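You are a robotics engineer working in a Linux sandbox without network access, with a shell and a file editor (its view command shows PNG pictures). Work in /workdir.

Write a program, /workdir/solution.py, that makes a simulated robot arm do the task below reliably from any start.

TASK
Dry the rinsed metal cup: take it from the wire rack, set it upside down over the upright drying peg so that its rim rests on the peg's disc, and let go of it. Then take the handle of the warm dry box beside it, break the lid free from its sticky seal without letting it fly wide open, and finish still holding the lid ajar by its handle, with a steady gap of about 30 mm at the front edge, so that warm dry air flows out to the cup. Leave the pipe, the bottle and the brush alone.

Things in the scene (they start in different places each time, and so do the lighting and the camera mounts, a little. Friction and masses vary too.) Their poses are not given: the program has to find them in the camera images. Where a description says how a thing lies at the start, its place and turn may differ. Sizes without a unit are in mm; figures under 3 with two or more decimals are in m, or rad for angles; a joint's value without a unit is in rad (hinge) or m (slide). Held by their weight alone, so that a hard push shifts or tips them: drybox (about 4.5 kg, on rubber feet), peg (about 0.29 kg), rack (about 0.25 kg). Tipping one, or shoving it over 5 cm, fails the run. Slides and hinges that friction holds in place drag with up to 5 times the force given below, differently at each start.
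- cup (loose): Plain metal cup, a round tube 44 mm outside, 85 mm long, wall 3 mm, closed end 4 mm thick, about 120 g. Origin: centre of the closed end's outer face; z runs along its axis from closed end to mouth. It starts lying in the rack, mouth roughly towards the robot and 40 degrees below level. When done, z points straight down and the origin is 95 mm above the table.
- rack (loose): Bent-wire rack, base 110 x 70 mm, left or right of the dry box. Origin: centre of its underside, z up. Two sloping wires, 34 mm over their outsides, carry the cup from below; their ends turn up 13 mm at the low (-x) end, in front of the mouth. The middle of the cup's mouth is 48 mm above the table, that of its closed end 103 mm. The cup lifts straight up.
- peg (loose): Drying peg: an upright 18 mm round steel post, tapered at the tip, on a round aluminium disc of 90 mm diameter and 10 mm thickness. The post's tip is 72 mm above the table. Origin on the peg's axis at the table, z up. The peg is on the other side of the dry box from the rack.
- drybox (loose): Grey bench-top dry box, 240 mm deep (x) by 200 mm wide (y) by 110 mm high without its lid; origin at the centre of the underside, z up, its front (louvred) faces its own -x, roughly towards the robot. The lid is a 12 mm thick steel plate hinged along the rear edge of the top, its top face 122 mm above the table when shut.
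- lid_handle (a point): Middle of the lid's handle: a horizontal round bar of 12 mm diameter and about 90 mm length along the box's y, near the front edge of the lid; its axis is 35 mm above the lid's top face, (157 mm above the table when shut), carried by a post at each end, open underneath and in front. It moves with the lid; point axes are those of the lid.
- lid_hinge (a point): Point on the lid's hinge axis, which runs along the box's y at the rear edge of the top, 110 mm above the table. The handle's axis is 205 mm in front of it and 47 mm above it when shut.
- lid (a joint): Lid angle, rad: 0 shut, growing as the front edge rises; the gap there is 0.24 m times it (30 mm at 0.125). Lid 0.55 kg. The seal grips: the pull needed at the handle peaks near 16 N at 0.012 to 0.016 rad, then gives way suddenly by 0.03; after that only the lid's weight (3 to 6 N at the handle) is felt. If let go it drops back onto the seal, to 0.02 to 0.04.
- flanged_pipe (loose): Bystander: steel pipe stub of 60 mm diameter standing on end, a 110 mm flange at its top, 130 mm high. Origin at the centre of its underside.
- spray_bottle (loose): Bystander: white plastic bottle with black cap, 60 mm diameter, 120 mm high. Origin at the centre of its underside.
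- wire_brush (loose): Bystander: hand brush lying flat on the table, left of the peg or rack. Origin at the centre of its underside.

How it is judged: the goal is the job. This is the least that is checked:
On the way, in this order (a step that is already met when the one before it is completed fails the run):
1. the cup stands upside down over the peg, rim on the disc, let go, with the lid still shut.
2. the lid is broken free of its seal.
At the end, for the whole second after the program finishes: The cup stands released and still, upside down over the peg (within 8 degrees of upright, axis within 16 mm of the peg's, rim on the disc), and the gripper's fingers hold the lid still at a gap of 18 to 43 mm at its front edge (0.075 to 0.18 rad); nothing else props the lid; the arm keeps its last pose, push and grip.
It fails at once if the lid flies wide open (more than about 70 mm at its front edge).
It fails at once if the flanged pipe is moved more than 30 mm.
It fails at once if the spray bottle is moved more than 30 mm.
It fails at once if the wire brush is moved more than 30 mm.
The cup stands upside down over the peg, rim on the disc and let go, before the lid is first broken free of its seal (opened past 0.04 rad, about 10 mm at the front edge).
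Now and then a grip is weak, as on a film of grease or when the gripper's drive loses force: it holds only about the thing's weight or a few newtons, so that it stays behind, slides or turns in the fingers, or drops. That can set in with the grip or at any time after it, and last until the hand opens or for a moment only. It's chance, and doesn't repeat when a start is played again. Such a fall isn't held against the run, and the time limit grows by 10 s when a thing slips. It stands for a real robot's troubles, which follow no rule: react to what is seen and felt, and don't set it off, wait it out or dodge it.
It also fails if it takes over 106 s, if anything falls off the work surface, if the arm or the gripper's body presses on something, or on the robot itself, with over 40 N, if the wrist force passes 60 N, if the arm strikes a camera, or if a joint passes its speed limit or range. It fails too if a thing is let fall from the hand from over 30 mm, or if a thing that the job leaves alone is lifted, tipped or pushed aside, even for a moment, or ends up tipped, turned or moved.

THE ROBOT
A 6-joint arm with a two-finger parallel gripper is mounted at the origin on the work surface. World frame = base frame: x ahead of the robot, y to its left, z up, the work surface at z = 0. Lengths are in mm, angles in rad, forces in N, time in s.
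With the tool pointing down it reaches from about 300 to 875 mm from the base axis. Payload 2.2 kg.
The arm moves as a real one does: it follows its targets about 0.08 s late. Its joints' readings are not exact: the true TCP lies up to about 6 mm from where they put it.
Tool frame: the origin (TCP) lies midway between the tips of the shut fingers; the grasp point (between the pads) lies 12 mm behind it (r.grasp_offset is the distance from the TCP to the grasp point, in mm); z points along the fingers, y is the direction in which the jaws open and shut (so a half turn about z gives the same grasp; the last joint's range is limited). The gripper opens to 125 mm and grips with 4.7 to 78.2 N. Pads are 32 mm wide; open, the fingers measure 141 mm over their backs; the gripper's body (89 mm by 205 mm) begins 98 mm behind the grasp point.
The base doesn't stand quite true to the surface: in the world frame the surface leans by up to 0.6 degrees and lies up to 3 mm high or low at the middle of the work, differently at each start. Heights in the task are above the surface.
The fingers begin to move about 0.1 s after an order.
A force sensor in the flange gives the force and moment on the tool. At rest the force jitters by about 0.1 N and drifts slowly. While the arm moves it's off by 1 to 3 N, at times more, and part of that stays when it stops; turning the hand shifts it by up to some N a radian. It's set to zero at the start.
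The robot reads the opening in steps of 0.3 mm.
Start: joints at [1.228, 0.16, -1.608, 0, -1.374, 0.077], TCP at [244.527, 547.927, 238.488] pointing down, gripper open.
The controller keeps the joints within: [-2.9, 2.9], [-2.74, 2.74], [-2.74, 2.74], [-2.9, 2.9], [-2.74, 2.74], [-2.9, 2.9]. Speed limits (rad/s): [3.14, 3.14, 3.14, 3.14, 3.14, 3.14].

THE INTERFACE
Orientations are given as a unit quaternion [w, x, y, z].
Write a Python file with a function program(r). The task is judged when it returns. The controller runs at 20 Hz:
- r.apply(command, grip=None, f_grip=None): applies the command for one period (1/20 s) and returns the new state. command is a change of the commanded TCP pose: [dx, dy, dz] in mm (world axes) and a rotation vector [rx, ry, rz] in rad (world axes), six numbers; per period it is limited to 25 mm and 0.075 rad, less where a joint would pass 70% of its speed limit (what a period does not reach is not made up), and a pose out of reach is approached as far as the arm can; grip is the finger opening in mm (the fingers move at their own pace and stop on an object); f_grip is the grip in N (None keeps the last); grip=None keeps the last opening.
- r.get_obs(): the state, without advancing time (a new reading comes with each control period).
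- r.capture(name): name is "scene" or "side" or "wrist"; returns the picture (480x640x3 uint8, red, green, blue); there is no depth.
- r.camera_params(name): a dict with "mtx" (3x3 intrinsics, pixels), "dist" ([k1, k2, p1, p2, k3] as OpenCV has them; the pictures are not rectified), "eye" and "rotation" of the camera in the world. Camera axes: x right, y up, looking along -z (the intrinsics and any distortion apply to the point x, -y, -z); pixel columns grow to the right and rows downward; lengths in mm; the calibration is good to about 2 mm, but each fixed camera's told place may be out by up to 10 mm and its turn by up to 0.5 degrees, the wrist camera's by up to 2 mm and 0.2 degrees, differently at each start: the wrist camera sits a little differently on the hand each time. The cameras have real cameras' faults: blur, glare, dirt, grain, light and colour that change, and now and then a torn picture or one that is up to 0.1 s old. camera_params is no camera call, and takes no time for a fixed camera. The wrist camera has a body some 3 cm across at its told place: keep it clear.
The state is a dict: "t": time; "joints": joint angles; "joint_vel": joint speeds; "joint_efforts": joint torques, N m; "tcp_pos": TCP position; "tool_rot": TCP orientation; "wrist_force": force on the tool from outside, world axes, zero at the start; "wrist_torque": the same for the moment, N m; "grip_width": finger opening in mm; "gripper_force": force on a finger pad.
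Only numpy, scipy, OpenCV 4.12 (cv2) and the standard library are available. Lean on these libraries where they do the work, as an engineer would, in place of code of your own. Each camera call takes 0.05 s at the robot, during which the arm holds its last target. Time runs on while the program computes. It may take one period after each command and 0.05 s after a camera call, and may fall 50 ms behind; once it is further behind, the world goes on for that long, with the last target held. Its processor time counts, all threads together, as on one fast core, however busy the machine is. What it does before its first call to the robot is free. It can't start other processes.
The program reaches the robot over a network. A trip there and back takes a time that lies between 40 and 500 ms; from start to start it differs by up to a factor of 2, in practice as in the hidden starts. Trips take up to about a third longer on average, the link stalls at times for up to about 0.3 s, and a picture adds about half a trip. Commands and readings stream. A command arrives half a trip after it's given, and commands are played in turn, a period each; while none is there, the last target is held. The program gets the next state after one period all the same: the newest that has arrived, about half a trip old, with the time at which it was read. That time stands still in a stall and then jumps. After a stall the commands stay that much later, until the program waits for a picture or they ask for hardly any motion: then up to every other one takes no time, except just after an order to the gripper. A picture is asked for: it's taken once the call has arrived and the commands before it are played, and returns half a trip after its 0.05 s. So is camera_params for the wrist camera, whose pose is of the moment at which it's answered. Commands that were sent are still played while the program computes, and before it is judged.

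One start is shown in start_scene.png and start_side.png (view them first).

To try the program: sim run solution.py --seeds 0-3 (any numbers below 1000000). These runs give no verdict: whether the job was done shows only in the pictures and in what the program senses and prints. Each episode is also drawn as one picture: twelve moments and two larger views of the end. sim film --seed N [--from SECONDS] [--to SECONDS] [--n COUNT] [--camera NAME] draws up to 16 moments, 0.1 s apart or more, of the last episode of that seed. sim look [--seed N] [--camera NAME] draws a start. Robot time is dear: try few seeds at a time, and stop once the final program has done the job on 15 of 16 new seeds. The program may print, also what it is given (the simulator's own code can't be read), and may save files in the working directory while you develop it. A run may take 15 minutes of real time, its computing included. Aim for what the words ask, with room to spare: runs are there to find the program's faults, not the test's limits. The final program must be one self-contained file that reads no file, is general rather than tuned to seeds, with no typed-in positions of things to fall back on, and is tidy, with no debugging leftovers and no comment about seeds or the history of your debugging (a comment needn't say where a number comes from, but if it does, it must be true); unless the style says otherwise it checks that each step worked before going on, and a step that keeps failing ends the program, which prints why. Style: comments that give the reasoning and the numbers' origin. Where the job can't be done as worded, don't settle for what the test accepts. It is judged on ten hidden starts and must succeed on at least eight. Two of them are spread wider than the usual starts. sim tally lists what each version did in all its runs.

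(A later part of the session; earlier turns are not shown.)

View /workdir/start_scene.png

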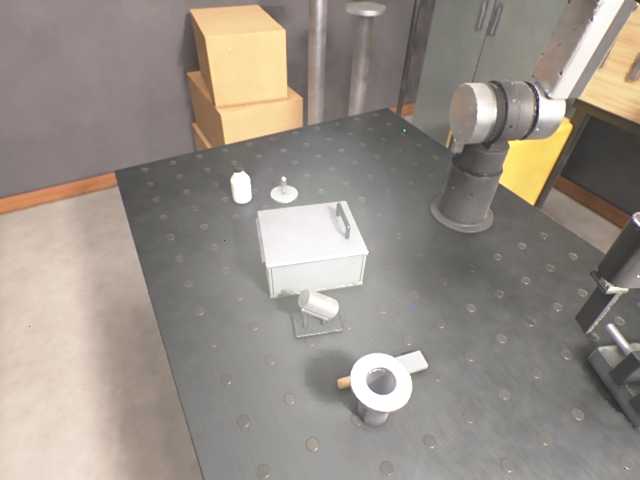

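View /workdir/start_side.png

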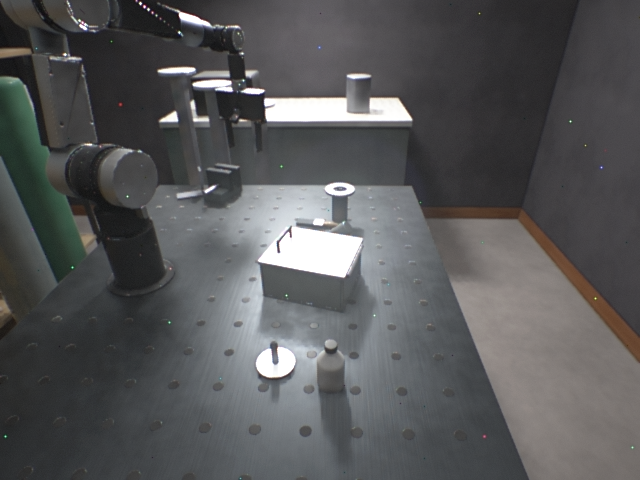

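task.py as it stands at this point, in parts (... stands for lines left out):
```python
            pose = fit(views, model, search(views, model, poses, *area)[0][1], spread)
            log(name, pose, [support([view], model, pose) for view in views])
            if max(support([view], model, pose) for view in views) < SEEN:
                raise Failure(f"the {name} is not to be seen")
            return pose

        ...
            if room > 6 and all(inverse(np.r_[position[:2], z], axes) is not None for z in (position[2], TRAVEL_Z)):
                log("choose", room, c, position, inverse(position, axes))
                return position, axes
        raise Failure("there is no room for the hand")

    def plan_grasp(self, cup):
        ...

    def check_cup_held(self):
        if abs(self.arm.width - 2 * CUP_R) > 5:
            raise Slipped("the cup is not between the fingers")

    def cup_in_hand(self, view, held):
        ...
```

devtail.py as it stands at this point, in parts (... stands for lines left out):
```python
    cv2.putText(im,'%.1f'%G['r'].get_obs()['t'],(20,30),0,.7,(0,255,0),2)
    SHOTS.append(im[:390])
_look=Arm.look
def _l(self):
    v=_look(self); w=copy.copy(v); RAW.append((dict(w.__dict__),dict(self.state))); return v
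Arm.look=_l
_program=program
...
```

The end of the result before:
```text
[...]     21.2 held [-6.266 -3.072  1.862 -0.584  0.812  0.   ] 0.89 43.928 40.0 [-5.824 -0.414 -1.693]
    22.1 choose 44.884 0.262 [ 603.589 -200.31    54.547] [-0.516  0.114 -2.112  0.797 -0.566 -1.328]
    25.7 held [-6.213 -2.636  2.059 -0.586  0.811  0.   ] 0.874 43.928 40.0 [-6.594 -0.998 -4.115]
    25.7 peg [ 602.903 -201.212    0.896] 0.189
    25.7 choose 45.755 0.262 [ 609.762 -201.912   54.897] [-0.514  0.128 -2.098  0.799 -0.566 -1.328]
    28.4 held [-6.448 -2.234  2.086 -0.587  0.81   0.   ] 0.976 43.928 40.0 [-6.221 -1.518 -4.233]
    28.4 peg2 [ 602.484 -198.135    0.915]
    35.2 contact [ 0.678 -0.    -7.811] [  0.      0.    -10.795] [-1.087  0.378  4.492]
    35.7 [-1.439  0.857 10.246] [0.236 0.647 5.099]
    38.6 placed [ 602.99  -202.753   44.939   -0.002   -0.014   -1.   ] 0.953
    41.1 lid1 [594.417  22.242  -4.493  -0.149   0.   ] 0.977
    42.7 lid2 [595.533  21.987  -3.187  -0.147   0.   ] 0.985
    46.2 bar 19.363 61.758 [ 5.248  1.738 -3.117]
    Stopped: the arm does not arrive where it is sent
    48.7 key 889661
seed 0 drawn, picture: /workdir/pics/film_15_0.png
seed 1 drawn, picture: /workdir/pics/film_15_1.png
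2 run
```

View /workdir/d/878955.jpg

View /workdir/d/889661.jpg

View /workdir/pics/film_15_0.png

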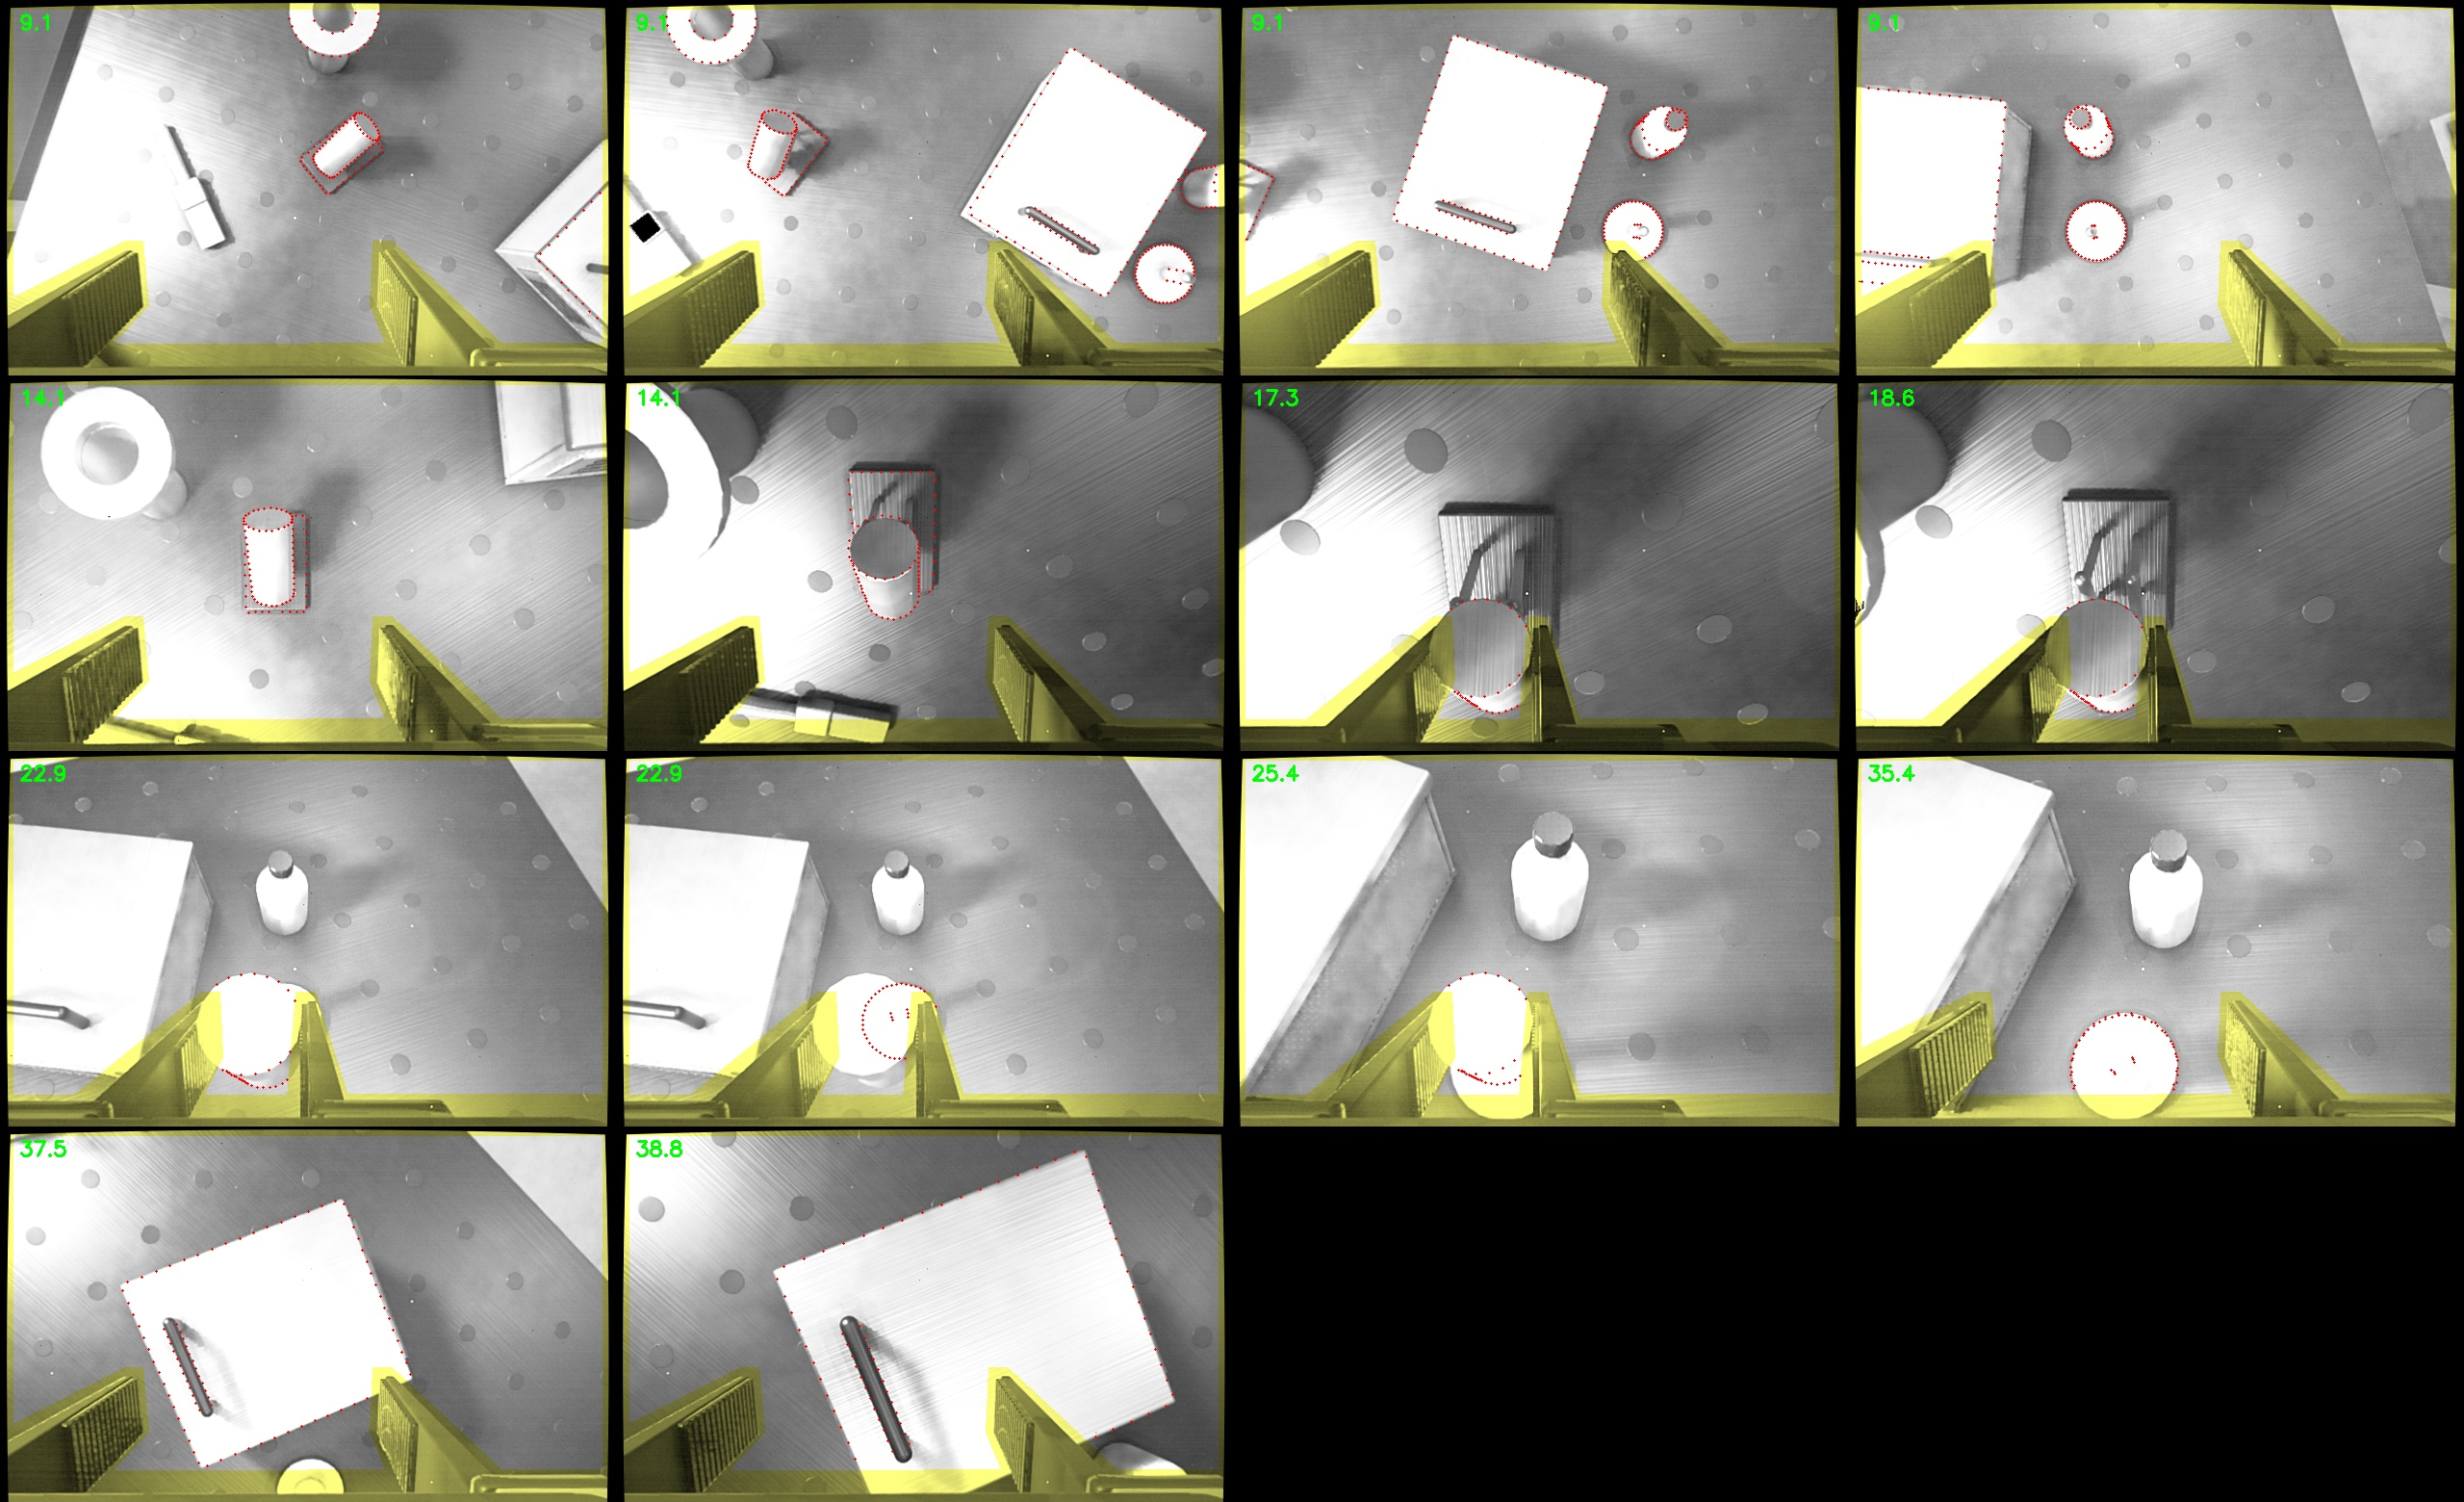

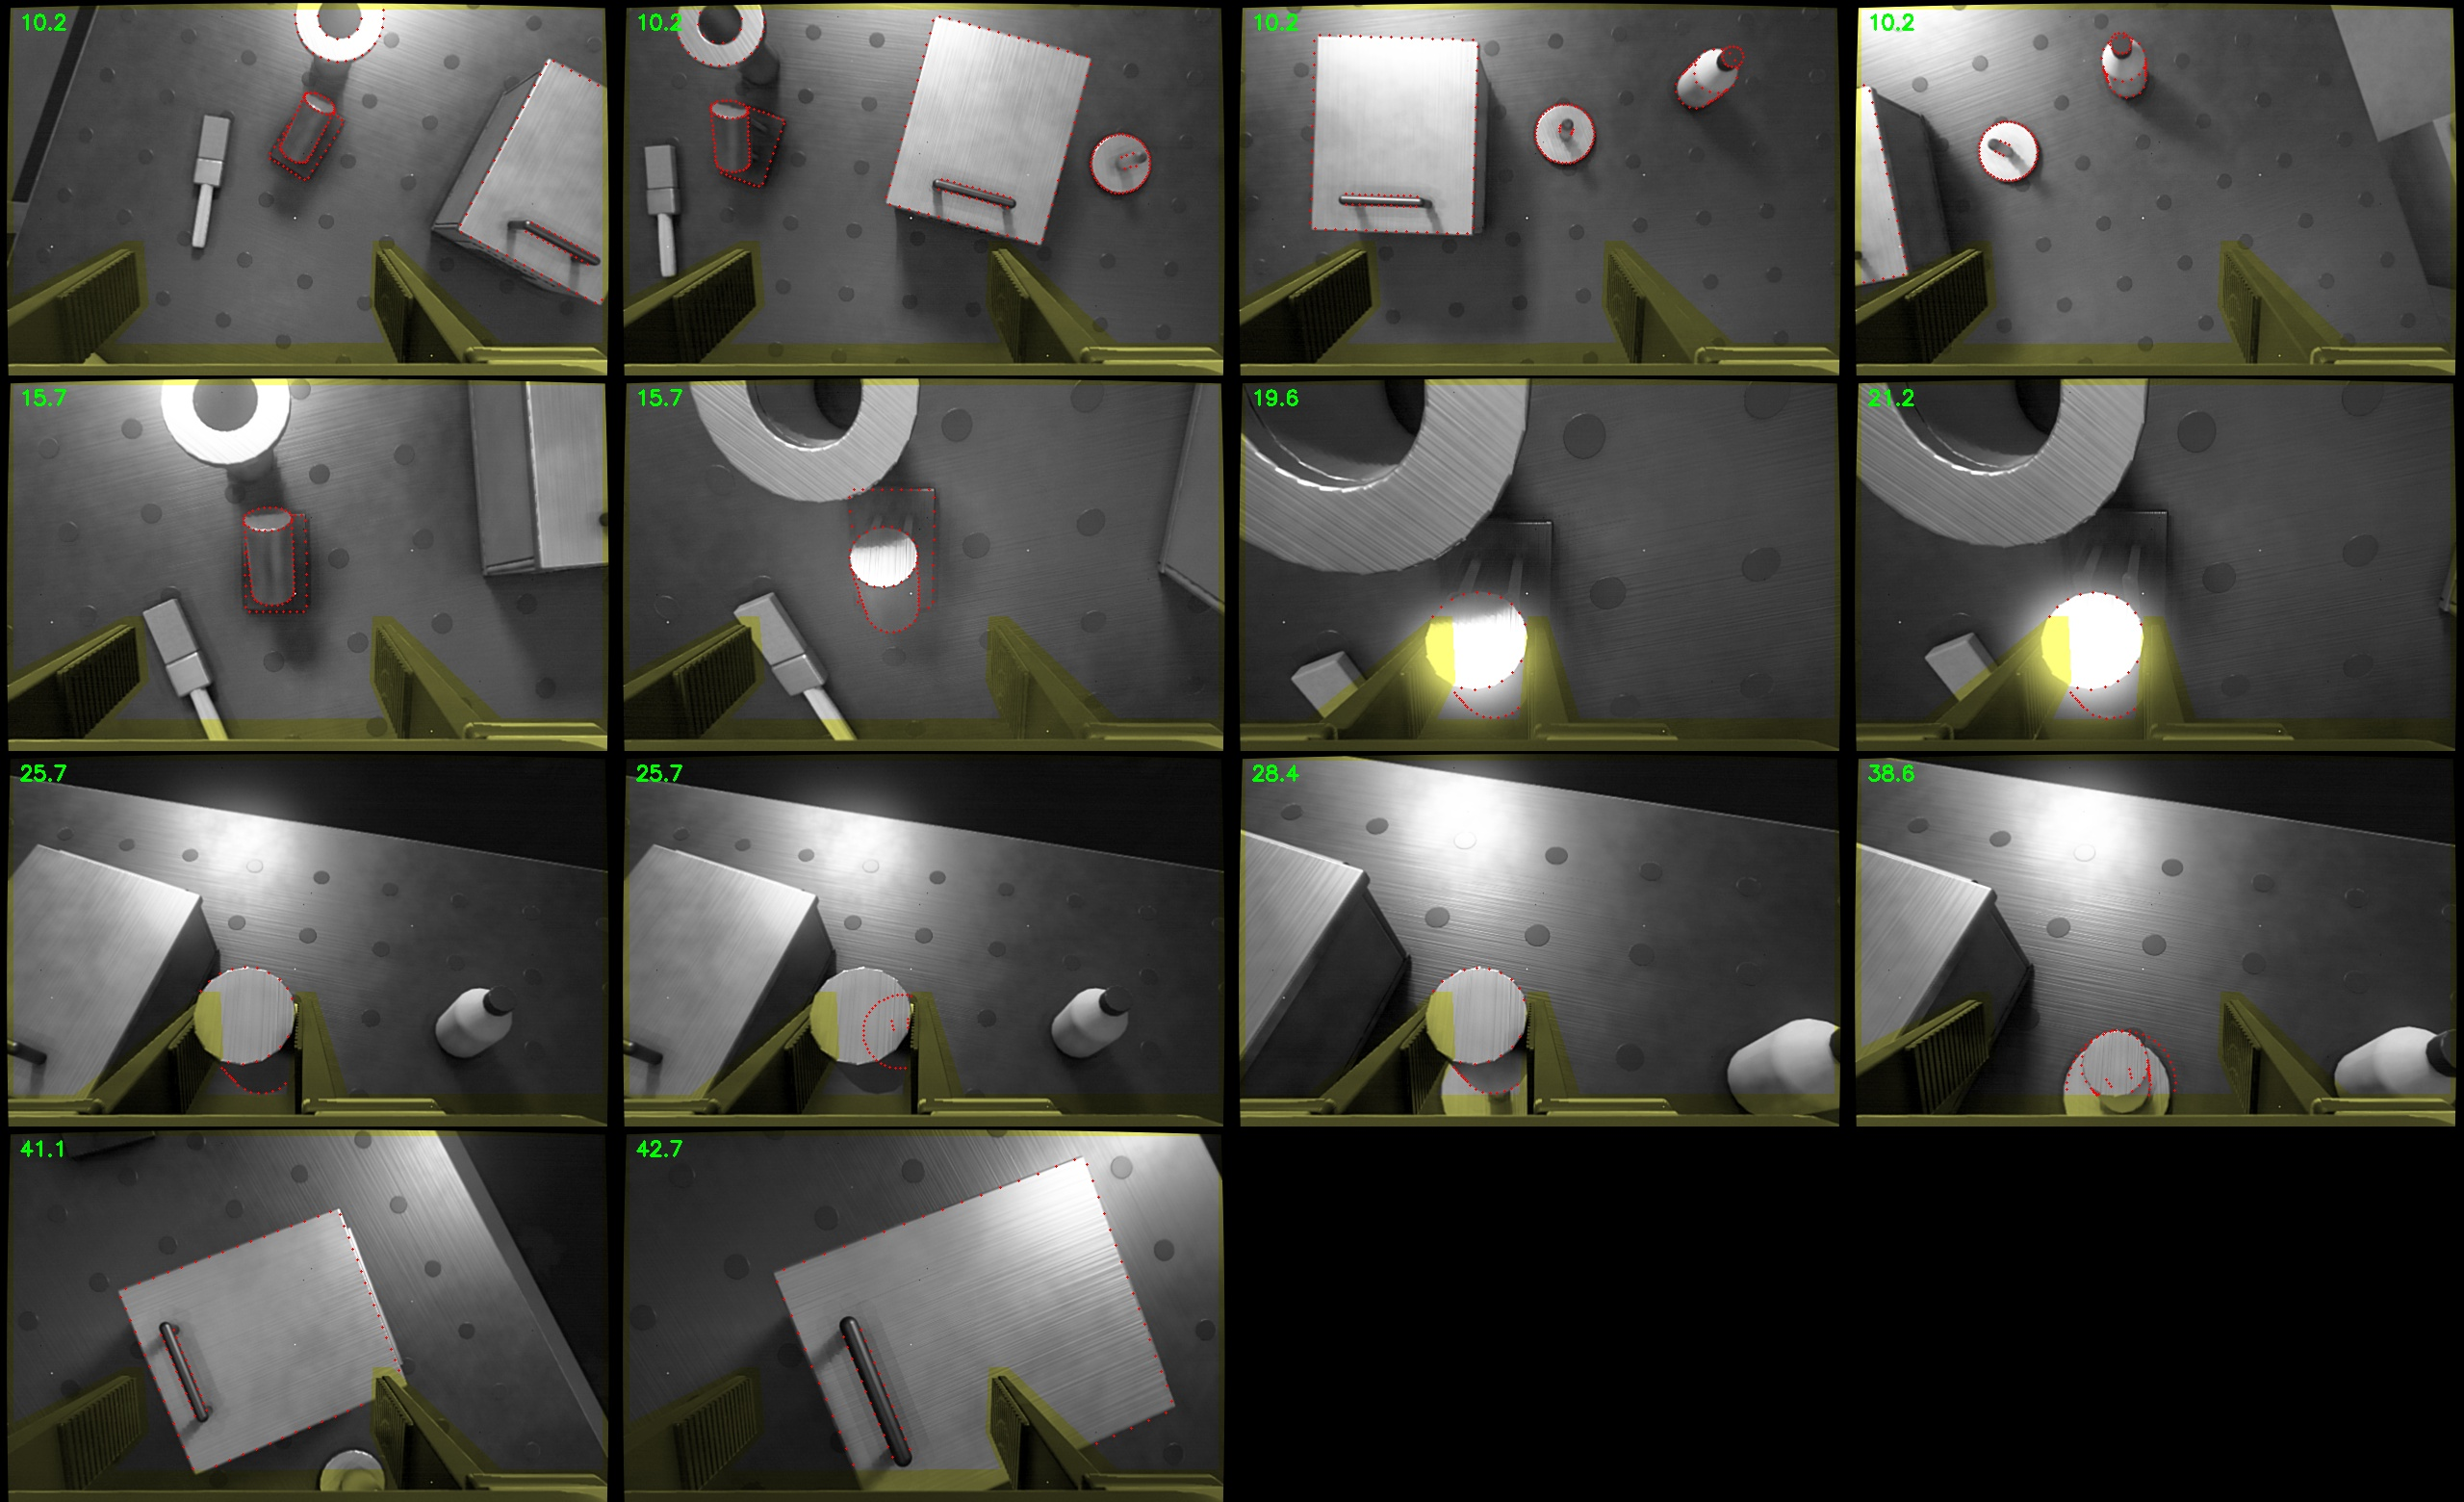

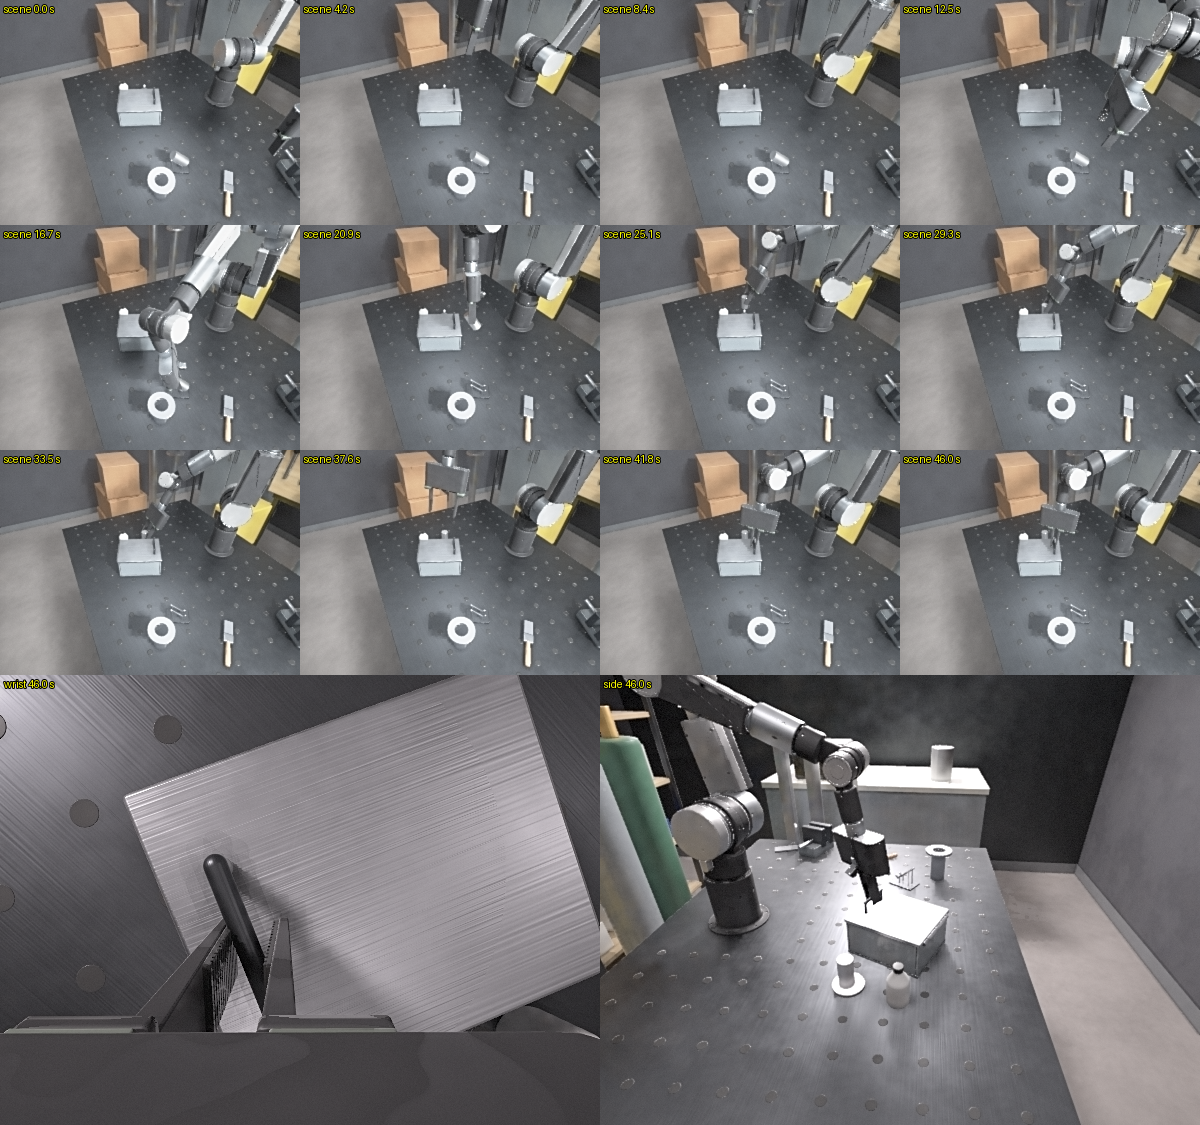

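```bash
cd /workdir; python3 - <<'E'
s=open('base.py').read()
def rep(a,b):
    global s
    assert a in s,a
    s=s.replace(a,b)
rep('''RACK_BASE_TOP, PIPE''','''FACETED = 0.987                         # round things show as 16-gons, whose mean radius is this much less
RACK_BASE_TOP, PIPE''')
rep("return centre + radius * (c * u + s * v)","return centre + FACETED * radius * (c * u + s * v)")
rep("flanks = [centre + radius * (","flanks = [centre + FACETED * radius * (")
rep('''        inside its range and (at 1.4 rad/s) under the speed at which commands get cut.
''','''        inside its range. Commands get cut beyond 1.5 rad/s of the hand or 2.2 rad/s of
        a joint, so the move is timed for at most 1.4 and 1.6.
''')
a=s.index("        turning = not np"); b=s.index("            if watch:\n")
s=s[:a]+'''        knots = np.linspace(0, 1, 13)
        if np.allclose(axes, self.axes):
            turns = Rot.from_matrix([axes] * len(knots))
        else:
            turns = Rot.from_matrix([self.axes] + [forward(first + s * (last - first))[1] for s in knots[1:-1]] + [axes])
        turn_rate = (turns[1:] * turns[:-1].inv()).magnitude().max() / knots[1]
        seconds = max(np.linalg.norm(position - origin) / speed, turn_rate / 1.4, np.abs(last - first).max() / 1.6, 0.35)
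        fractions = eased(int(np.pi / 2 * seconds / PERIOD) + 1)
        for s, between in zip(fractions, Slerp(knots, turns)(fractions).as_matrix()):
            self.step(origin + s * (position - origin), between)
'''+s[b:]
rep("import Rotation as Rot","import Rotation as Rot, Slerp")
rep('''            if np.linalg.norm(self.measured()[0] - self.position) < 2 and np.abs(self.state["joint_vel"]).max() < 0.03:
''','''            position, axes = self.measured()
            if (np.linalg.norm(position - self.position) < 3 and np.allclose(axes, self.axes, atol=0.02)
                    and np.abs(self.state["joint_vel"]).max() < 0.03):
''')
rep("def look(self):","def look(self, holding=False):")
rep('''        hand = [[(x, y, -110)''','''        # A held cup stands in front of the pads, so then they are left out.
        tip = -55 if holding else 2
        hand = [[(x, y, -110)''')
rep("((2, 8), (-110, 14))","((tip, 8), (-110, 14))")
a=s.index("    def vantage"); b=s.index("# ---------------------------------------------------------------- clearance")
s=s[:a]+'''    def aim(self, target, axes, height, aside=0.0, **how):
        """Move to the TCP height at which `target` shows above the fingers, `aside` (a slope) to the right."""
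        ray = axes @ [-0.02, aside - 0.08, 1]
        offset = axes @ self.camera_at
        distance = (target[2] - height - offset[2]) / ray[2]
        self.move(target - distance * ray - offset, axes, **how)

    def feel_down(self, height, speed, rest, limit=4.0):
        """Lower the TCP to `height`; True if something pushes back `limit` more than at `rest`.

        Motion alone upsets the force reading, so a push counts only if it stays at a standstill.
        """
        while self.position[2] > height + 1e-6:
            self.step(self.position - min(speed * PERIOD, self.position[2] - height) * Z, self.axes)
            if self.state["wrist_force"][2] - rest[2] > limit:
                touch = np.r_[self.position[:2], self.measured()[0][2]]
                pushed = self.hold(0.25)[2] - rest[2] > limit
                if pushed:
                    self.step(touch, self.axes)     # take back what was sent during the link's delay
                    return True
        return False


'''+s[b:]
rep('''    def profiles(self''','''    def discount(self, earlier):
        """Let the search ignore edges that an earlier picture from the same place also had."""
        self._maps = self.edge_maps() - np.maximum(earlier.edge_maps(), 0)

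    def profiles(self''')
open('base.py','w').write(s)
E
cat > task.py <<'E'


# ---------------------------------------------------------------- the job

LEVEL_VIEW = 0.2            # the lean at which the tilted wrist camera looks about straight down
SURVEY = [(420, 340), (460, 115), (460, -115), (420, -340)]     # TCP stops whose pictures cover TABLE
TABLE = (280, -600), (880, 600)
SURVEY_Z = 420.0
TRAVEL_Z = 250.0            # a held cup clears the handle, the tallest thing, by about 35 mm
SEEN = 0.6                  # support above which a fitted outline is believed
CUP_OPENING, CUP_FORCE = 72.0, 40.0
CUP_BALANCE = 5.0           # the closed end's weight shifts the centre of mass this far from the middle
BAR_OPENING, BAR_FORCE = 50.0, 70.0
BAR_DEPTH = 18.0            # of the bar behind the fingertips, which stay 17 mm above the lid
# The grip frame (columns, in the tool frame): a held cup can slide and turn only in its x-y plane.
GRIP_FRAME = np.array([X, Z, -Y]).T


class Retry(Exception):
    """A step went wrong in a way that a fresh look and a fresh grip may mend."""


def cup_ends(cup):
    return cup[:3] + np.outer([-1, 1], unit(cup[3:])) * CUP_LEN / 2


def cup_shift(a, b):
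    return np.linalg.norm(cup_ends(a) - cup_ends(b), axis=1).max()


def cup_frame(cup):
    """Axes with z towards the closed end and y level."""
    z = -unit(cup[3:])
    y = unit(np.cross(Z, z if abs(z[2]) < 0.95 else cup[:3]))
    y = unit(y - (y @ z) * z)
    return np.array([np.cross(y, z), y, z]).T


def with_mouth_right(view, cup):
    """The outline is the same either way round; only the mouth has a second, inner rim."""
    x, y, z = cup_frame(cup).T
    near = np.sign((view.eye - cup[:3]) @ z) * z

    def rim(radius):
        pixels, normals, seen = view.trace(ring(cup[:3] + CUP_LEN / 2 * near, radius, 48, x, y))
        return np.median(view.profiles(pixels, normals, np.arange(-1, 1.1, 0.5)).max(1))

    log("rims", [rim(r) for r in (22, 20.5, 19, 17, 15, 12)])
    is_mouth = rim(CUP_R - 3) > max(0.8, 3 * rim(CUP_R - 8))
    return np.r_[cup[:3], near if is_mouth else -near]


class Job:
    def __init__(self, robot):
        self.arm = Arm(robot)
        self.grasp_offset = robot.grasp_offset

    def rise(self, **how):
        if self.arm.position[2] < TRAVEL_Z - 1:
            self.arm.move(np.r_[self.arm.position[:2], TRAVEL_Z], speed=300, **how)

    def hover_over(self, target, height=TRAVEL_Z, **how):
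        self.arm.aim(target, pointing_down(azimuth(target), LEVEL_VIEW), height, **how)

    # ------------------------------------------------------------ finding things

    def survey(self):
        order = 1 if self.arm.position[1] > 0 else -1       # begin at the nearer end
        views = []
        for x, y in SURVEY[::order]:
            self.arm.move(np.array([x, y, SURVEY_Z]), pointing_down(np.arctan2(y, x) / 2, LEVEL_VIEW), 550)
            views.append(self.arm.look())
        return views[::order]

    def find_things(self):
        def find(name, model, poses, area, spread):
            pose = fit(views, model, search(views, model, poses, *area)[0][1], spread)
            log(name, pose, [support([view], model, pose) for view in views])
            if max(support([view], model, pose) for view in views) < SEEN:
                raise Retry(f"the {name} is not to be seen")
            return pose

        views = self.first_views = self.survey()
        upright, loose = [np.zeros(3)], [10, 10, 3]
        yaws = np.linspace(-1.2, 1.2, 41)       # box and rack both face the robot roughly
        self.lid = find("dry box", lid_model, [np.array([0, 0, 0, yaw, 0]) for yaw in yaws],
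                        ((400, -240), (760, 240)), loose + [0.1, 0])
        self.peg = find("peg", peg_model, upright, TABLE, loose)
        self.pipe = find("pipe", pipe_model, upright, TABLE, loose)
        self.bottle = find("bottle", bottle_model, upright, TABLE, loose)
        area = np.array(TABLE, float)           # the rack is across the box from the peg
        area[int(self.peg[1] > self.lid[1]), 1] = self.lid[1]
        axes = [-np.cos(RACK_SLOPE) * heading(yaw) - np.sin(RACK_SLOPE) * Z for yaw in yaws[::2]]
        self.cup = self.racked = find("cup", racked_cup_model, [np.r_[0, 0, RACK_CUP_Z, axis] for axis in axes],
                                      area, loose + [0.1, 0.1, 0.02])
        for v in views: show(v, (lid_model, self.lid), (peg_model, self.peg), (racked_cup_model, self.racked), (pipe_model, self.pipe), (bottle_model, self.bottle))

    def find_lost_cup(self):
        """Look in the rack, then for new edges: lying or standing, on table, lid or peg."""
        views = self.survey()
        cup = fit(views, cup_model, self.racked, [5, 5, 3, 0.05, 0.05, 0.02])
        log("in rack?", cup, support(views, cup_model, cup), support(self.first_views, cup_model, self.racked))
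        if support(views, cup_model, cup) > 0.85 * support(self.first_views, cup_model, self.racked):
            return cup
        for view, earlier in zip(views, self.first_views):
            view.discount(earlier)
        found = []
        for floor, area in ((0, TABLE), (LID_TOP, (self.lid[:2] - 170, self.lid[:2] + 170)),
                            (DISC_TOP, (self.peg[:2] - 60, self.peg[:2] + 59))):
            poses = [np.r_[0, 0, floor + CUP_R, heading(yaw)] for yaw in np.arange(16) * np.pi / 16]
            found += search(views, cup_model, poses + [np.r_[0, 0, floor + CUP_LEN / 2, -Z]], *area)
        for f in sorted(found, key=lambda f: -f[0])[:5]: log("cand", *f)
        cup = fit(views, cup_model, max(found, key=lambda f: f[0])[1], [8, 8, 5, 0.1, 0.1, 0.05])
        for v in views: show(v, (cup_model, cup))
        if max(support([view], cup_model, cup) for view in views) < SEEN:
            raise Retry("the cup is not to be seen")
        return cup

    def in_rack(self, cup):
        return cup_shift(cup, self.racked) < 25

    def on_peg(self, cup):
        # The post's play in the cup is 10 mm; a cup beside the post is at least 31 mm off.
        off = cup[:3] - self.peg - (DISC_TOP + CUP_LEN / 2) * Z
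        return np.linalg.norm(off[:2]) < 16 and abs(off[2]) < 12 and abs(unit(cup[3:])[2]) > 0.98

    # ------------------------------------------------------------ planning

    def choose(self, options, also=(), floor=-np.inf):
        """The reachable (cost, position, axes) that is cheapest, with gaps under 25 mm adding cost."""
        handle = handle_point(self.lid)
        obstacles = [(handle, self.lid[3], [0, BAR_LEN / 2], BAR_R, handle[2] + BAR_R),
                     (self.pipe, 0, [0, 0], PIPE_R, PIPE_TOP), (self.bottle, 0, [0, 0], BOTTLE_R, BOTTLE_TOP), *also]
        if floor < LID_TOP - 15:                # otherwise the lid is the floor
            obstacles.append((self.lid[:3], self.lid[3], BOX_HALF, 5, LID_TOP + self.lid[2]))
        hand, rated = hand_points(CUP_OPENING), []
        for cost, position, axes in options:
            points = position + hand @ axes.T
            room = clearance(points, obstacles)
            if room > 4 and points[:, 2].min() > floor + 3:
                rated.append((cost + max(0, 25 - room) / 10, position, axes))
        for _, position, axes in sorted(rated, key=lambda option: option[0]):
            if all(inverse(np.r_[position[:2], z], axes, 0.05) is not None for z in (position[2], TRAVEL_Z)):
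                log("choose", _, clearance(position + hand @ axes.T, obstacles), position, inverse(position, axes))
                return position, axes
        raise Retry("there is no room for the hand")

    def rack_and_peg(self):
        return [(self.racked[:3], azimuth(self.racked[3:]), [55, 35], 0, RACK_BASE_TOP),
                (self.racked[:3], azimuth(self.racked[3:]), [50, 17], 0, 90),
                (self.peg, 0, [0, 0], DISC_R, DISC_TOP), (self.peg, 0, [0, 0], POST_R, POST_TOP)]

    def plan_grasp(self, cup):
        """Jaws across the cup at its centre of mass, so that its weight does not twist it.

        The angle between fingers and cup axis is the hand's lean over the peg later on.
        In the rack, 25 degrees shares the cup's 50-degree turn evenly between the two
        places, which keeps the gripper's body above the pipe, bottle and box at both.
        """
        frame, racked = cup_frame(cup), self.in_rack(cup)
        balance = cup[:3] + CUP_BALANCE * frame[:, 2]
        depth = self.grasp_offset if racked else 5      # keeps the tips off the table
        options = []
        for roll in [0] if racked else np.radians(np.arange(-160, 181, 20)):
            for lean in np.radians(np.arange(15, 51, 5) if racked else [-135, -60, -50, -40, 25, 40, 50, 60, 135]):
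                axes = frame @ pointing_down(roll, lean)
                tilt = np.arccos(np.clip(-axes[2, 2], -1, 1))
                if tilt < 0.95:
                    twist = 1 - unit(axes[:2, 0]) @ unit(cup[:2])
                    cost = (lean ** 2 + tilt ** 2) / 2 + abs(axes[2, 1]) + twist / 4
                    options.append((cost, balance + depth * axes[:, 2], axes))
        return self.choose(options, [] if racked else self.rack_and_peg(), self.floor_under(cup))

    @staticmethod
    def floor_under(cup):
        return cup_ends(cup)[:, 2].min() - CUP_R * np.linalg.norm(unit(cup[3:])[:2])

    def plan_set_down(self, held, middle, tilt=0.0, **surroundings):
        """TCP pose that puts the held cup's middle at `middle`, its mouth `tilt` from straight down."""
        offset, axis = GRIP_FRAME @ held[:3], GRIP_FRAME @ held[3:]
        lean = -np.arctan2(axis[0], axis[2])
        options = []
        for swing in np.radians(np.arange(-165, 181, 15)):
            axes = pointing_down(azimuth(middle) + swing, lean - np.sign(lean) * tilt)
            change = Rot.from_matrix(axes @ self.arm.axes.T).magnitude()
            options.append((change / 2, middle - axes @ offset, axes))
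        return self.choose(options, **surroundings)

    # ------------------------------------------------------------ the cup

    def check_cup_held(self):
        if abs(self.arm.width - 2 * CUP_R) > 6:
            raise Retry("the cup is not between the fingers")

    def cup_in_hand(self, view, expected):
        """The cup's pose in the grip frame: as expected, unless another pose fits clearly better."""
        position, axes = self.arm.measured()
        views = [view.in_frame(position, axes @ GRIP_FRAME)]
        held = fit(views, cup_model, expected, [2, 2, 1.5, 0.02, 0.02, 0], (8, 4, 2.5))
        best = support(views, cup_model, held)
        log("held", held, best, self.arm.width, self.arm.state["gripper_force"])
        if best < SEEN:
            held = expected
        turned = [np.r_[held[:3], turn(Z, angle) @ expected[3:]] for angle in np.linspace(-0.8, 0.8, 11)]
        for _, pose in search(views, cup_model, turned, (-36, -20), (24, 40), step=1, tile=20)[:3]:
            pose = fit(views, cup_model, pose, [4, 4, 1, 0.1, 0.1, 0])
            share = support(views, cup_model, pose)
            log("   alt", _, pose, share)
            if share > max(best + 0.08, SEEN):
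                held, best = pose, share - 0.08
        show(views[0], (cup_model, held))
        return held

    def approach_cup(self):
        """Measure the cup from above and along the grasp, and bring the open jaws round it."""
        arm, cup = self.arm, self.cup
        racked = self.in_rack(cup)
        spread = [5, 5, 5, 0.05, 0.05, 0.01 if racked else 0.05]
        self.hover_over(cup[:3], max(200, cup[2] + 100))
        views = [arm.look()]
        cup = fit(views, cup_model, cup, spread, (8, 5, 3))
        log("cup1", cup, support(views, cup_model, cup))
        for _ in range(2):                      # once more if it turns out to lie the other way round
            position, axes = self.plan_grasp(cup)
            if not racked:
                self.rise()
                arm.move(np.r_[position[:2], TRAVEL_Z], axes)
            arm.move(position + (110 if racked else 70) * Z, axes)
            views.append(arm.look())
            assumed = cup = fit(views, cup_model, cup, spread, (8, 5, 3))
            log("cup2", cup, support(views, cup_model, cup))
            if not racked:
                cup = with_mouth_right(views[-1], fit(views[-1:], cup_model, cup, [2, 2, 1, 0.02, 0.02, 0.02]))
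            if cup[3:] @ assumed[3:] > 0:
                break
        else:
            raise Retry("cannot tell the cup's mouth from its closed end")
        for v in views: show(v, (cup_model, cup))
        if support(views, cup_model, cup) < SEEN - 0.1:
            self.cup = None
            raise Retry("the cup is not where it was")
        self.cup = cup
        position, axes = self.plan_grasp(cup)
        arm.step(arm.position, arm.axes, grip=CUP_OPENING)
        arm.move(np.r_[position[:2], arm.position[2]], axes)
        arm.grip(CUP_OPENING)
        arm.move(position, speed=120)
        arm.settle()

    def pick_cup(self):
        """Grip the cup and lift it to travel height; returns its pose in the grip frame."""
        arm = self.arm
        self.approach_cup()
        arm.grip(0, CUP_FORCE)
        self.check_cup_held()
        position, frame = arm.position, arm.axes @ GRIP_FRAME
        planned = np.r_[(self.cup[:3] - position) @ frame, unit(self.cup[3:]) @ frame]
        log("plan", planned)
        gripped = self.cup_in_hand(arm.look(holding=True), planned)
        arm.move(position + 20 * Z, speed=50, watch=self.check_cup_held)
        held = self.cup_in_hand(arm.look(holding=True), gripped)
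        if cup_shift(held, gripped) > 8 or arm.state["gripper_force"] < CUP_FORCE / 2:
            arm.feel_down(position[2], 12, arm.hold(0.2))
            raise Retry("the grip on the cup is not firm")
        self.cup = None
        self.rise(watch=self.check_cup_held)
        return held

    def let_go(self):
        self.arm.grip(max(CUP_OPENING, self.arm.width))
        self.rise()
        self.arm.step(self.arm.position, self.arm.axes, grip=WIDE_OPEN)

    def lay_down(self, held, stood):
        """A cup that stood mouth up needs half a turn, too much for one grip: lay it on its side first."""
        arm, floor = self.arm, self.floor_under(stood)
        position, axes = self.plan_set_down(held, np.r_[stood[:2], floor + CUP_R], np.pi / 2,
                                            also=self.rack_and_peg(), floor=floor - 3)
        arm.move(np.r_[position[:2], TRAVEL_Z], axes, watch=self.check_cup_held)
        arm.move(position + 10 * Z, speed=250, watch=self.check_cup_held)
        arm.settle()
        arm.feel_down(position[2] - 8, 8, arm.hold(0.2))
        frame = axes @ GRIP_FRAME
        self.cup = np.r_[position + frame @ held[:3], frame @ held[3:]]

    def set_on_peg(self, held):
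        arm, watch = self.arm, self.check_cup_held
        self.hover_over(self.peg, speed=400, watch=watch)
        view = arm.look(holding=True)
        watch()
        held = self.cup_in_hand(view, held)
        peg = fit([view], peg_model, self.peg, [5, 5, 2], (10, 5, 3))
        log("peg", peg, support([view], peg_model, peg))
        if support([view], peg_model, peg) > SEEN:
            self.peg = peg
        post = POST_TOP - DISC_TOP
        for _ in range(4):
            position, axes = self.plan_set_down(held, self.peg + (DISC_TOP + CUP_LEN / 2) * Z)
            if not np.allclose(axes, arm.axes, atol=0.2):
                self.rise(watch=watch)
            arm.move(np.r_[position[:2], max(arm.position[2], position[2] + post + 12)], axes, 250, watch)
            arm.move(position + (post + 12) * Z, speed=250, watch=watch)
            planned, held = held, self.cup_in_hand(arm.look(holding=True), held)
            watch()
            if cup_shift(held, planned) > 6:
                continue
            # The link's delay lets the hand run on for some 0.4 s after a touch, so it creeps
            # where a touch may come: at the post's tip and at the disc.
            rest = arm.hold(0.25)
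            for height, speed in ((post - 14, 14), (8, 35), (-18, 7)):
                if arm.feel_down(position[2] + height, speed, rest):
                    break
            log("contact", arm.position - position, arm.state["wrist_force"] - rest)
            if arm.position[2] < position[2] + post - 20:
                return
            arm.move(position + (post + 25) * Z, speed=100, watch=watch)    # the rim caught on the post
            held = self.cup_in_hand(arm.look(holding=True), held)
        raise Failure("the cup does not go over the peg")

    def check_cup_on_peg(self):
        """Look in slantwise from the side away from the box: from above, cup and disc look alike."""
        expected = np.r_[self.peg + (DISC_TOP + CUP_LEN / 2) * Z, -Z]
        self.hover_over(expected[:3], aside=0.08 + np.copysign(0.48, self.lid[1] - self.peg[1]) * -1)
        views = [self.arm.look()]
        start = search(views, cup_model, [expected], self.peg[:2] - 14, self.peg[:2] + 13, step=1, tile=28)[0][1]
        cup = fit(views, cup_model, start, [3, 3, 2, 0.02, 0.02, 0])
        log("placed", cup - expected, support(views, cup_model, cup)); show(views[0], (cup_model, cup))
        if support(views, cup_model, cup) < SEEN or not self.on_peg(cup):
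            raise Retry("the cup is not seen on the peg")

    def move_cup(self):
        try:
            if self.cup is None:
                self.cup = self.find_lost_cup()
                if self.on_peg(self.cup):
                    return
            stood = self.cup
            held = self.pick_cup()
            if held[4] < -0.3:                  # the mouth faces the hand
                self.lay_down(held, stood)
                self.let_go()
                held = self.pick_cup()
            self.set_on_peg(held)
        except Retry:
            self.let_go()
            raise
        self.let_go()
        self.check_cup_on_peg()

    # ------------------------------------------------------------ the lid

    def hand_on_handle(self, angle):
        """TCP pose square to the lid, with the jaws across the middle of the bar."""
        lid = np.r_[self.lid[:4], angle]
        side = 1 if self.lid[3] < azimuth(self.first_lid) else -1   # the quarter turn that twists the wrist less
        axes = lid_frame(lid)[1] @ pointing_down(self.side * np.pi / 2)
        return handle_point(lid) + BAR_DEPTH * axes[:, 2], axes

    def lid_angle(self):
        """The lid's angle as seen now, whatever the hand has done to it."""
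        views = [self.arm.look()]
        poses = [fit(views, lid_model, np.r_[self.lid[:4], angle], [0.5, 1, 0, 0.005, 0.03], (5, 3))
                 for angle in np.arange(0, AJAR + 0.03, 0.025)]
        lid = max(poses, key=lambda pose: support(views, lid_model, pose))
        log("lid", lid, [p[4] for p in poses], [support(views, lid_model, p) for p in poses]); show(views[0], (lid_model, lid))
        return lid[4]

    def swing_lid(self, start, end):
        """Follow the handle's arc at 0.04 rad/s (8 mm/s), so that the seal's release starts no swing."""
        for s in eased(max(2, round(abs(end - start) / 0.04 / PERIOD))):
            self.arm.step(*self.hand_on_handle(start + s * (end - start)))
            TRACE.append(np.r_[s, (self.arm.state["wrist_force"] - G['rest']) @ turn(Z, self.lid[3]), self.arm.measured()[0], self.arm.width])
            self.check_bar_held()

    def check_bar_held(self):
        if abs(self.arm.width - 2 * BAR_R) > 3:
            raise Retry("the handle is not between the fingers")

    def find_handle(self):
        self.side = 1 if self.lid[3] < azimuth(self.lid) else -1    # the quarter turn that twists the wrist less
        for height in (120, 50):
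            position, axes = self.hand_on_handle(0)
            self.arm.move(position + height * Z, axes)
            views = [self.arm.look()]
            lid = fit(views, lid_model, self.lid, [5, 5, 5, 0.03, 0], (10, 5, 3))
            log("lid1", lid, support(views, lid_model, lid)); show(views[0], (lid_model, lid))
            if support(views, lid_model, lid) < SEEN:
                raise Retry("the lid is not where it was")
            self.lid = lid

    def open_lid(self):
        arm = self.arm
        try:
            arm.grip(BAR_OPENING)
            arm.move(*self.hand_on_handle(self.lid[4]), speed=80)
            arm.settle()
            G['rest'] = arm.hold(0.1)
            arm.grip(0, BAR_FORCE)
            self.check_bar_held()
            self.swing_lid(self.lid[4], AJAR)
            log("trace", np.array(TRACE)[::6][:,1:4].T.round(1), arm.width, arm.state["gripper_force"]); TRACE.clear()
            # The bar can slide between the pads, so the gap is judged by eye, twice to see that it stays.
            for _ in range(2):
                angle = self.lid_angle()
                self.check_bar_held()
                if abs(angle - AJAR) > 0.025 or arm.state["gripper_force"] < BAR_FORCE / 2:
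                    self.swing_lid(AJAR, AJAR - max(0, angle - 0.04))       # back down onto the seal
                    raise Retry("the grip on the handle is not firm")
            log("end force", (arm.state["wrist_force"] - G['rest']) @ turn(Z, self.lid[3]))
            print(f"Done: the cup is on the peg and the lid is held {2 * BOX_HALF[0] * angle:.0f} mm ajar.")
        except Retry:
            arm.grip(BAR_OPENING)
            position, axes = self.hand_on_handle(0)
            arm.move(position + 50 * Z, axes, 100)
            self.lid[4] = self.lid_angle()
            raise


def program(r):
    job = Job(r)
    try:
        for step, tries in ((job.find_things, 2), (job.move_cup, 5), (job.find_handle, 2), (job.open_lid, 4)):
            for tries_left in reversed(range(tries)):
                try:
                    step()
                    break
                except Retry as trouble:
                    if not tries_left:
                        raise Failure(f"{trouble}, after {tries} tries") from None
                    print(f"Trying again: {trouble}.")
    except Failure as failure:
        print(f"Stopped: {failure}.")
E
sed -i '/self.first_lid/d' task.py
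sed -i 's/def _l(self):/def _l(self,**k):/; s/v=_look(self);/v=_look(self,**k);/' devtail.py
sed -i "s/cv2.imwrite(f'\/workdir\/d\/{key}.jpg',np.vstack(\(.*\)))$/cv2.imwrite(f'\/workdir\/d\/{key}.jpg',cv2.resize(np.vstack(\1),None,fx=.75,fy=.75,interpolation=cv2.INTER_AREA))/" devtail.py
python3 - <<'E'
s=open('/workdir/base.py').read()
s=s.replace("def inverse(position, axes):","def inverse(position, axes, margin=0.0):").replace("bounds=JOINT_BOUNDS,","bounds=JOINT_BOUNDS + [[margin], [-margin]],")
s=s.replace("[[-2.0, -1.4, -2.55, -1.7, -2.55, -2.75], [2.0, 0.9, -0.35, 1.7, -0.35, 2.75]]","[[-2.2, -0.9, -2.65, -1.9, -2.65, -2.82], [2.2, 1.5, -0.3, 1.9, -0.25, 2.82]]")
open('/workdir/base.py','w').write(s)
s=open('/workdir/task.py').read()
s=s.replace("axes, 0.05) is not None","axes, 0.12) is not None").replace("0.08 + np.copysign(0.48, self.lid[1] - self.peg[1]) * -1","0.08 + np.copysign(0.48, self.peg[1] - self.lid[1])")
open('/workdir/task.py','w').write(s)
E
cat base.py task.py devtail.py > dev.py; sim run dev.py --seeds 0-2
```

```text
seed 0: stopped at 6.41 s: the program stopped with an error, or used up its computing time (6.41 s)
  peaks (forces smoothed over 0.04 s; joint_speed as a share of its limit): {'wrist_N': 4.0, 'joint_speed': 0.38}
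  printed:
    Traceback (most recent call last):
      File "/workdir/dev.py", line 929, in program
        S=SHOTS+[np.zeros_like(SHOTS[0])]*(-len(SHOTS)%4)
                               ~~~~~^^^
    IndexError: list index out of range
    Stopped: the arm does not arrive where it is sent.
    6.3 key 878955
seed 1: stopped at 7.11 s: the program stopped with an error, or used up its computing time (7.11 s)
  peaks (forces smoothed over 0.04 s; joint_speed as a share of its limit): {'wrist_N': 3.69, 'joint_speed': 0.39}
  printed:
    Traceback (most recent call last):
      File "/workdir/dev.py", line 929, in program
        S=SHOTS+[np.zeros_like(SHOTS[0])]*(-len(SHOTS)%4)
                               ~~~~~^^^
    IndexError: list index out of range
    Stopped: the arm does not arrive where it is sent.
    7.0 key 889661
seed 2: stopped at 6.27 s: the program stopped with an error, or used up its computing time (6.27 s)
  peaks (forces smoothed over 0.04 s; joint_speed as a share of its limit): {'wrist_N': 3.58, 'joint_speed': 0.38}
  printed:
    Traceback (most recent call last):
      File "/workdir/dev.py", line 929, in program
        S=SHOTS+[np.zeros_like(SHOTS[0])]*(-len(SHOTS)%4)
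                               ~~~~~^^^
    IndexError: list index out of range
    Stopped: the arm does not arrive where it is sent.
    6.2 key 895439
seed 0 drawn, picture: /workdir/pics/film_18_0.png
seed 1 drawn, picture: /workdir/pics/film_18_1.png
seed 2 drawn, picture: /workdir/pics/film_18_2.png
3 run
```

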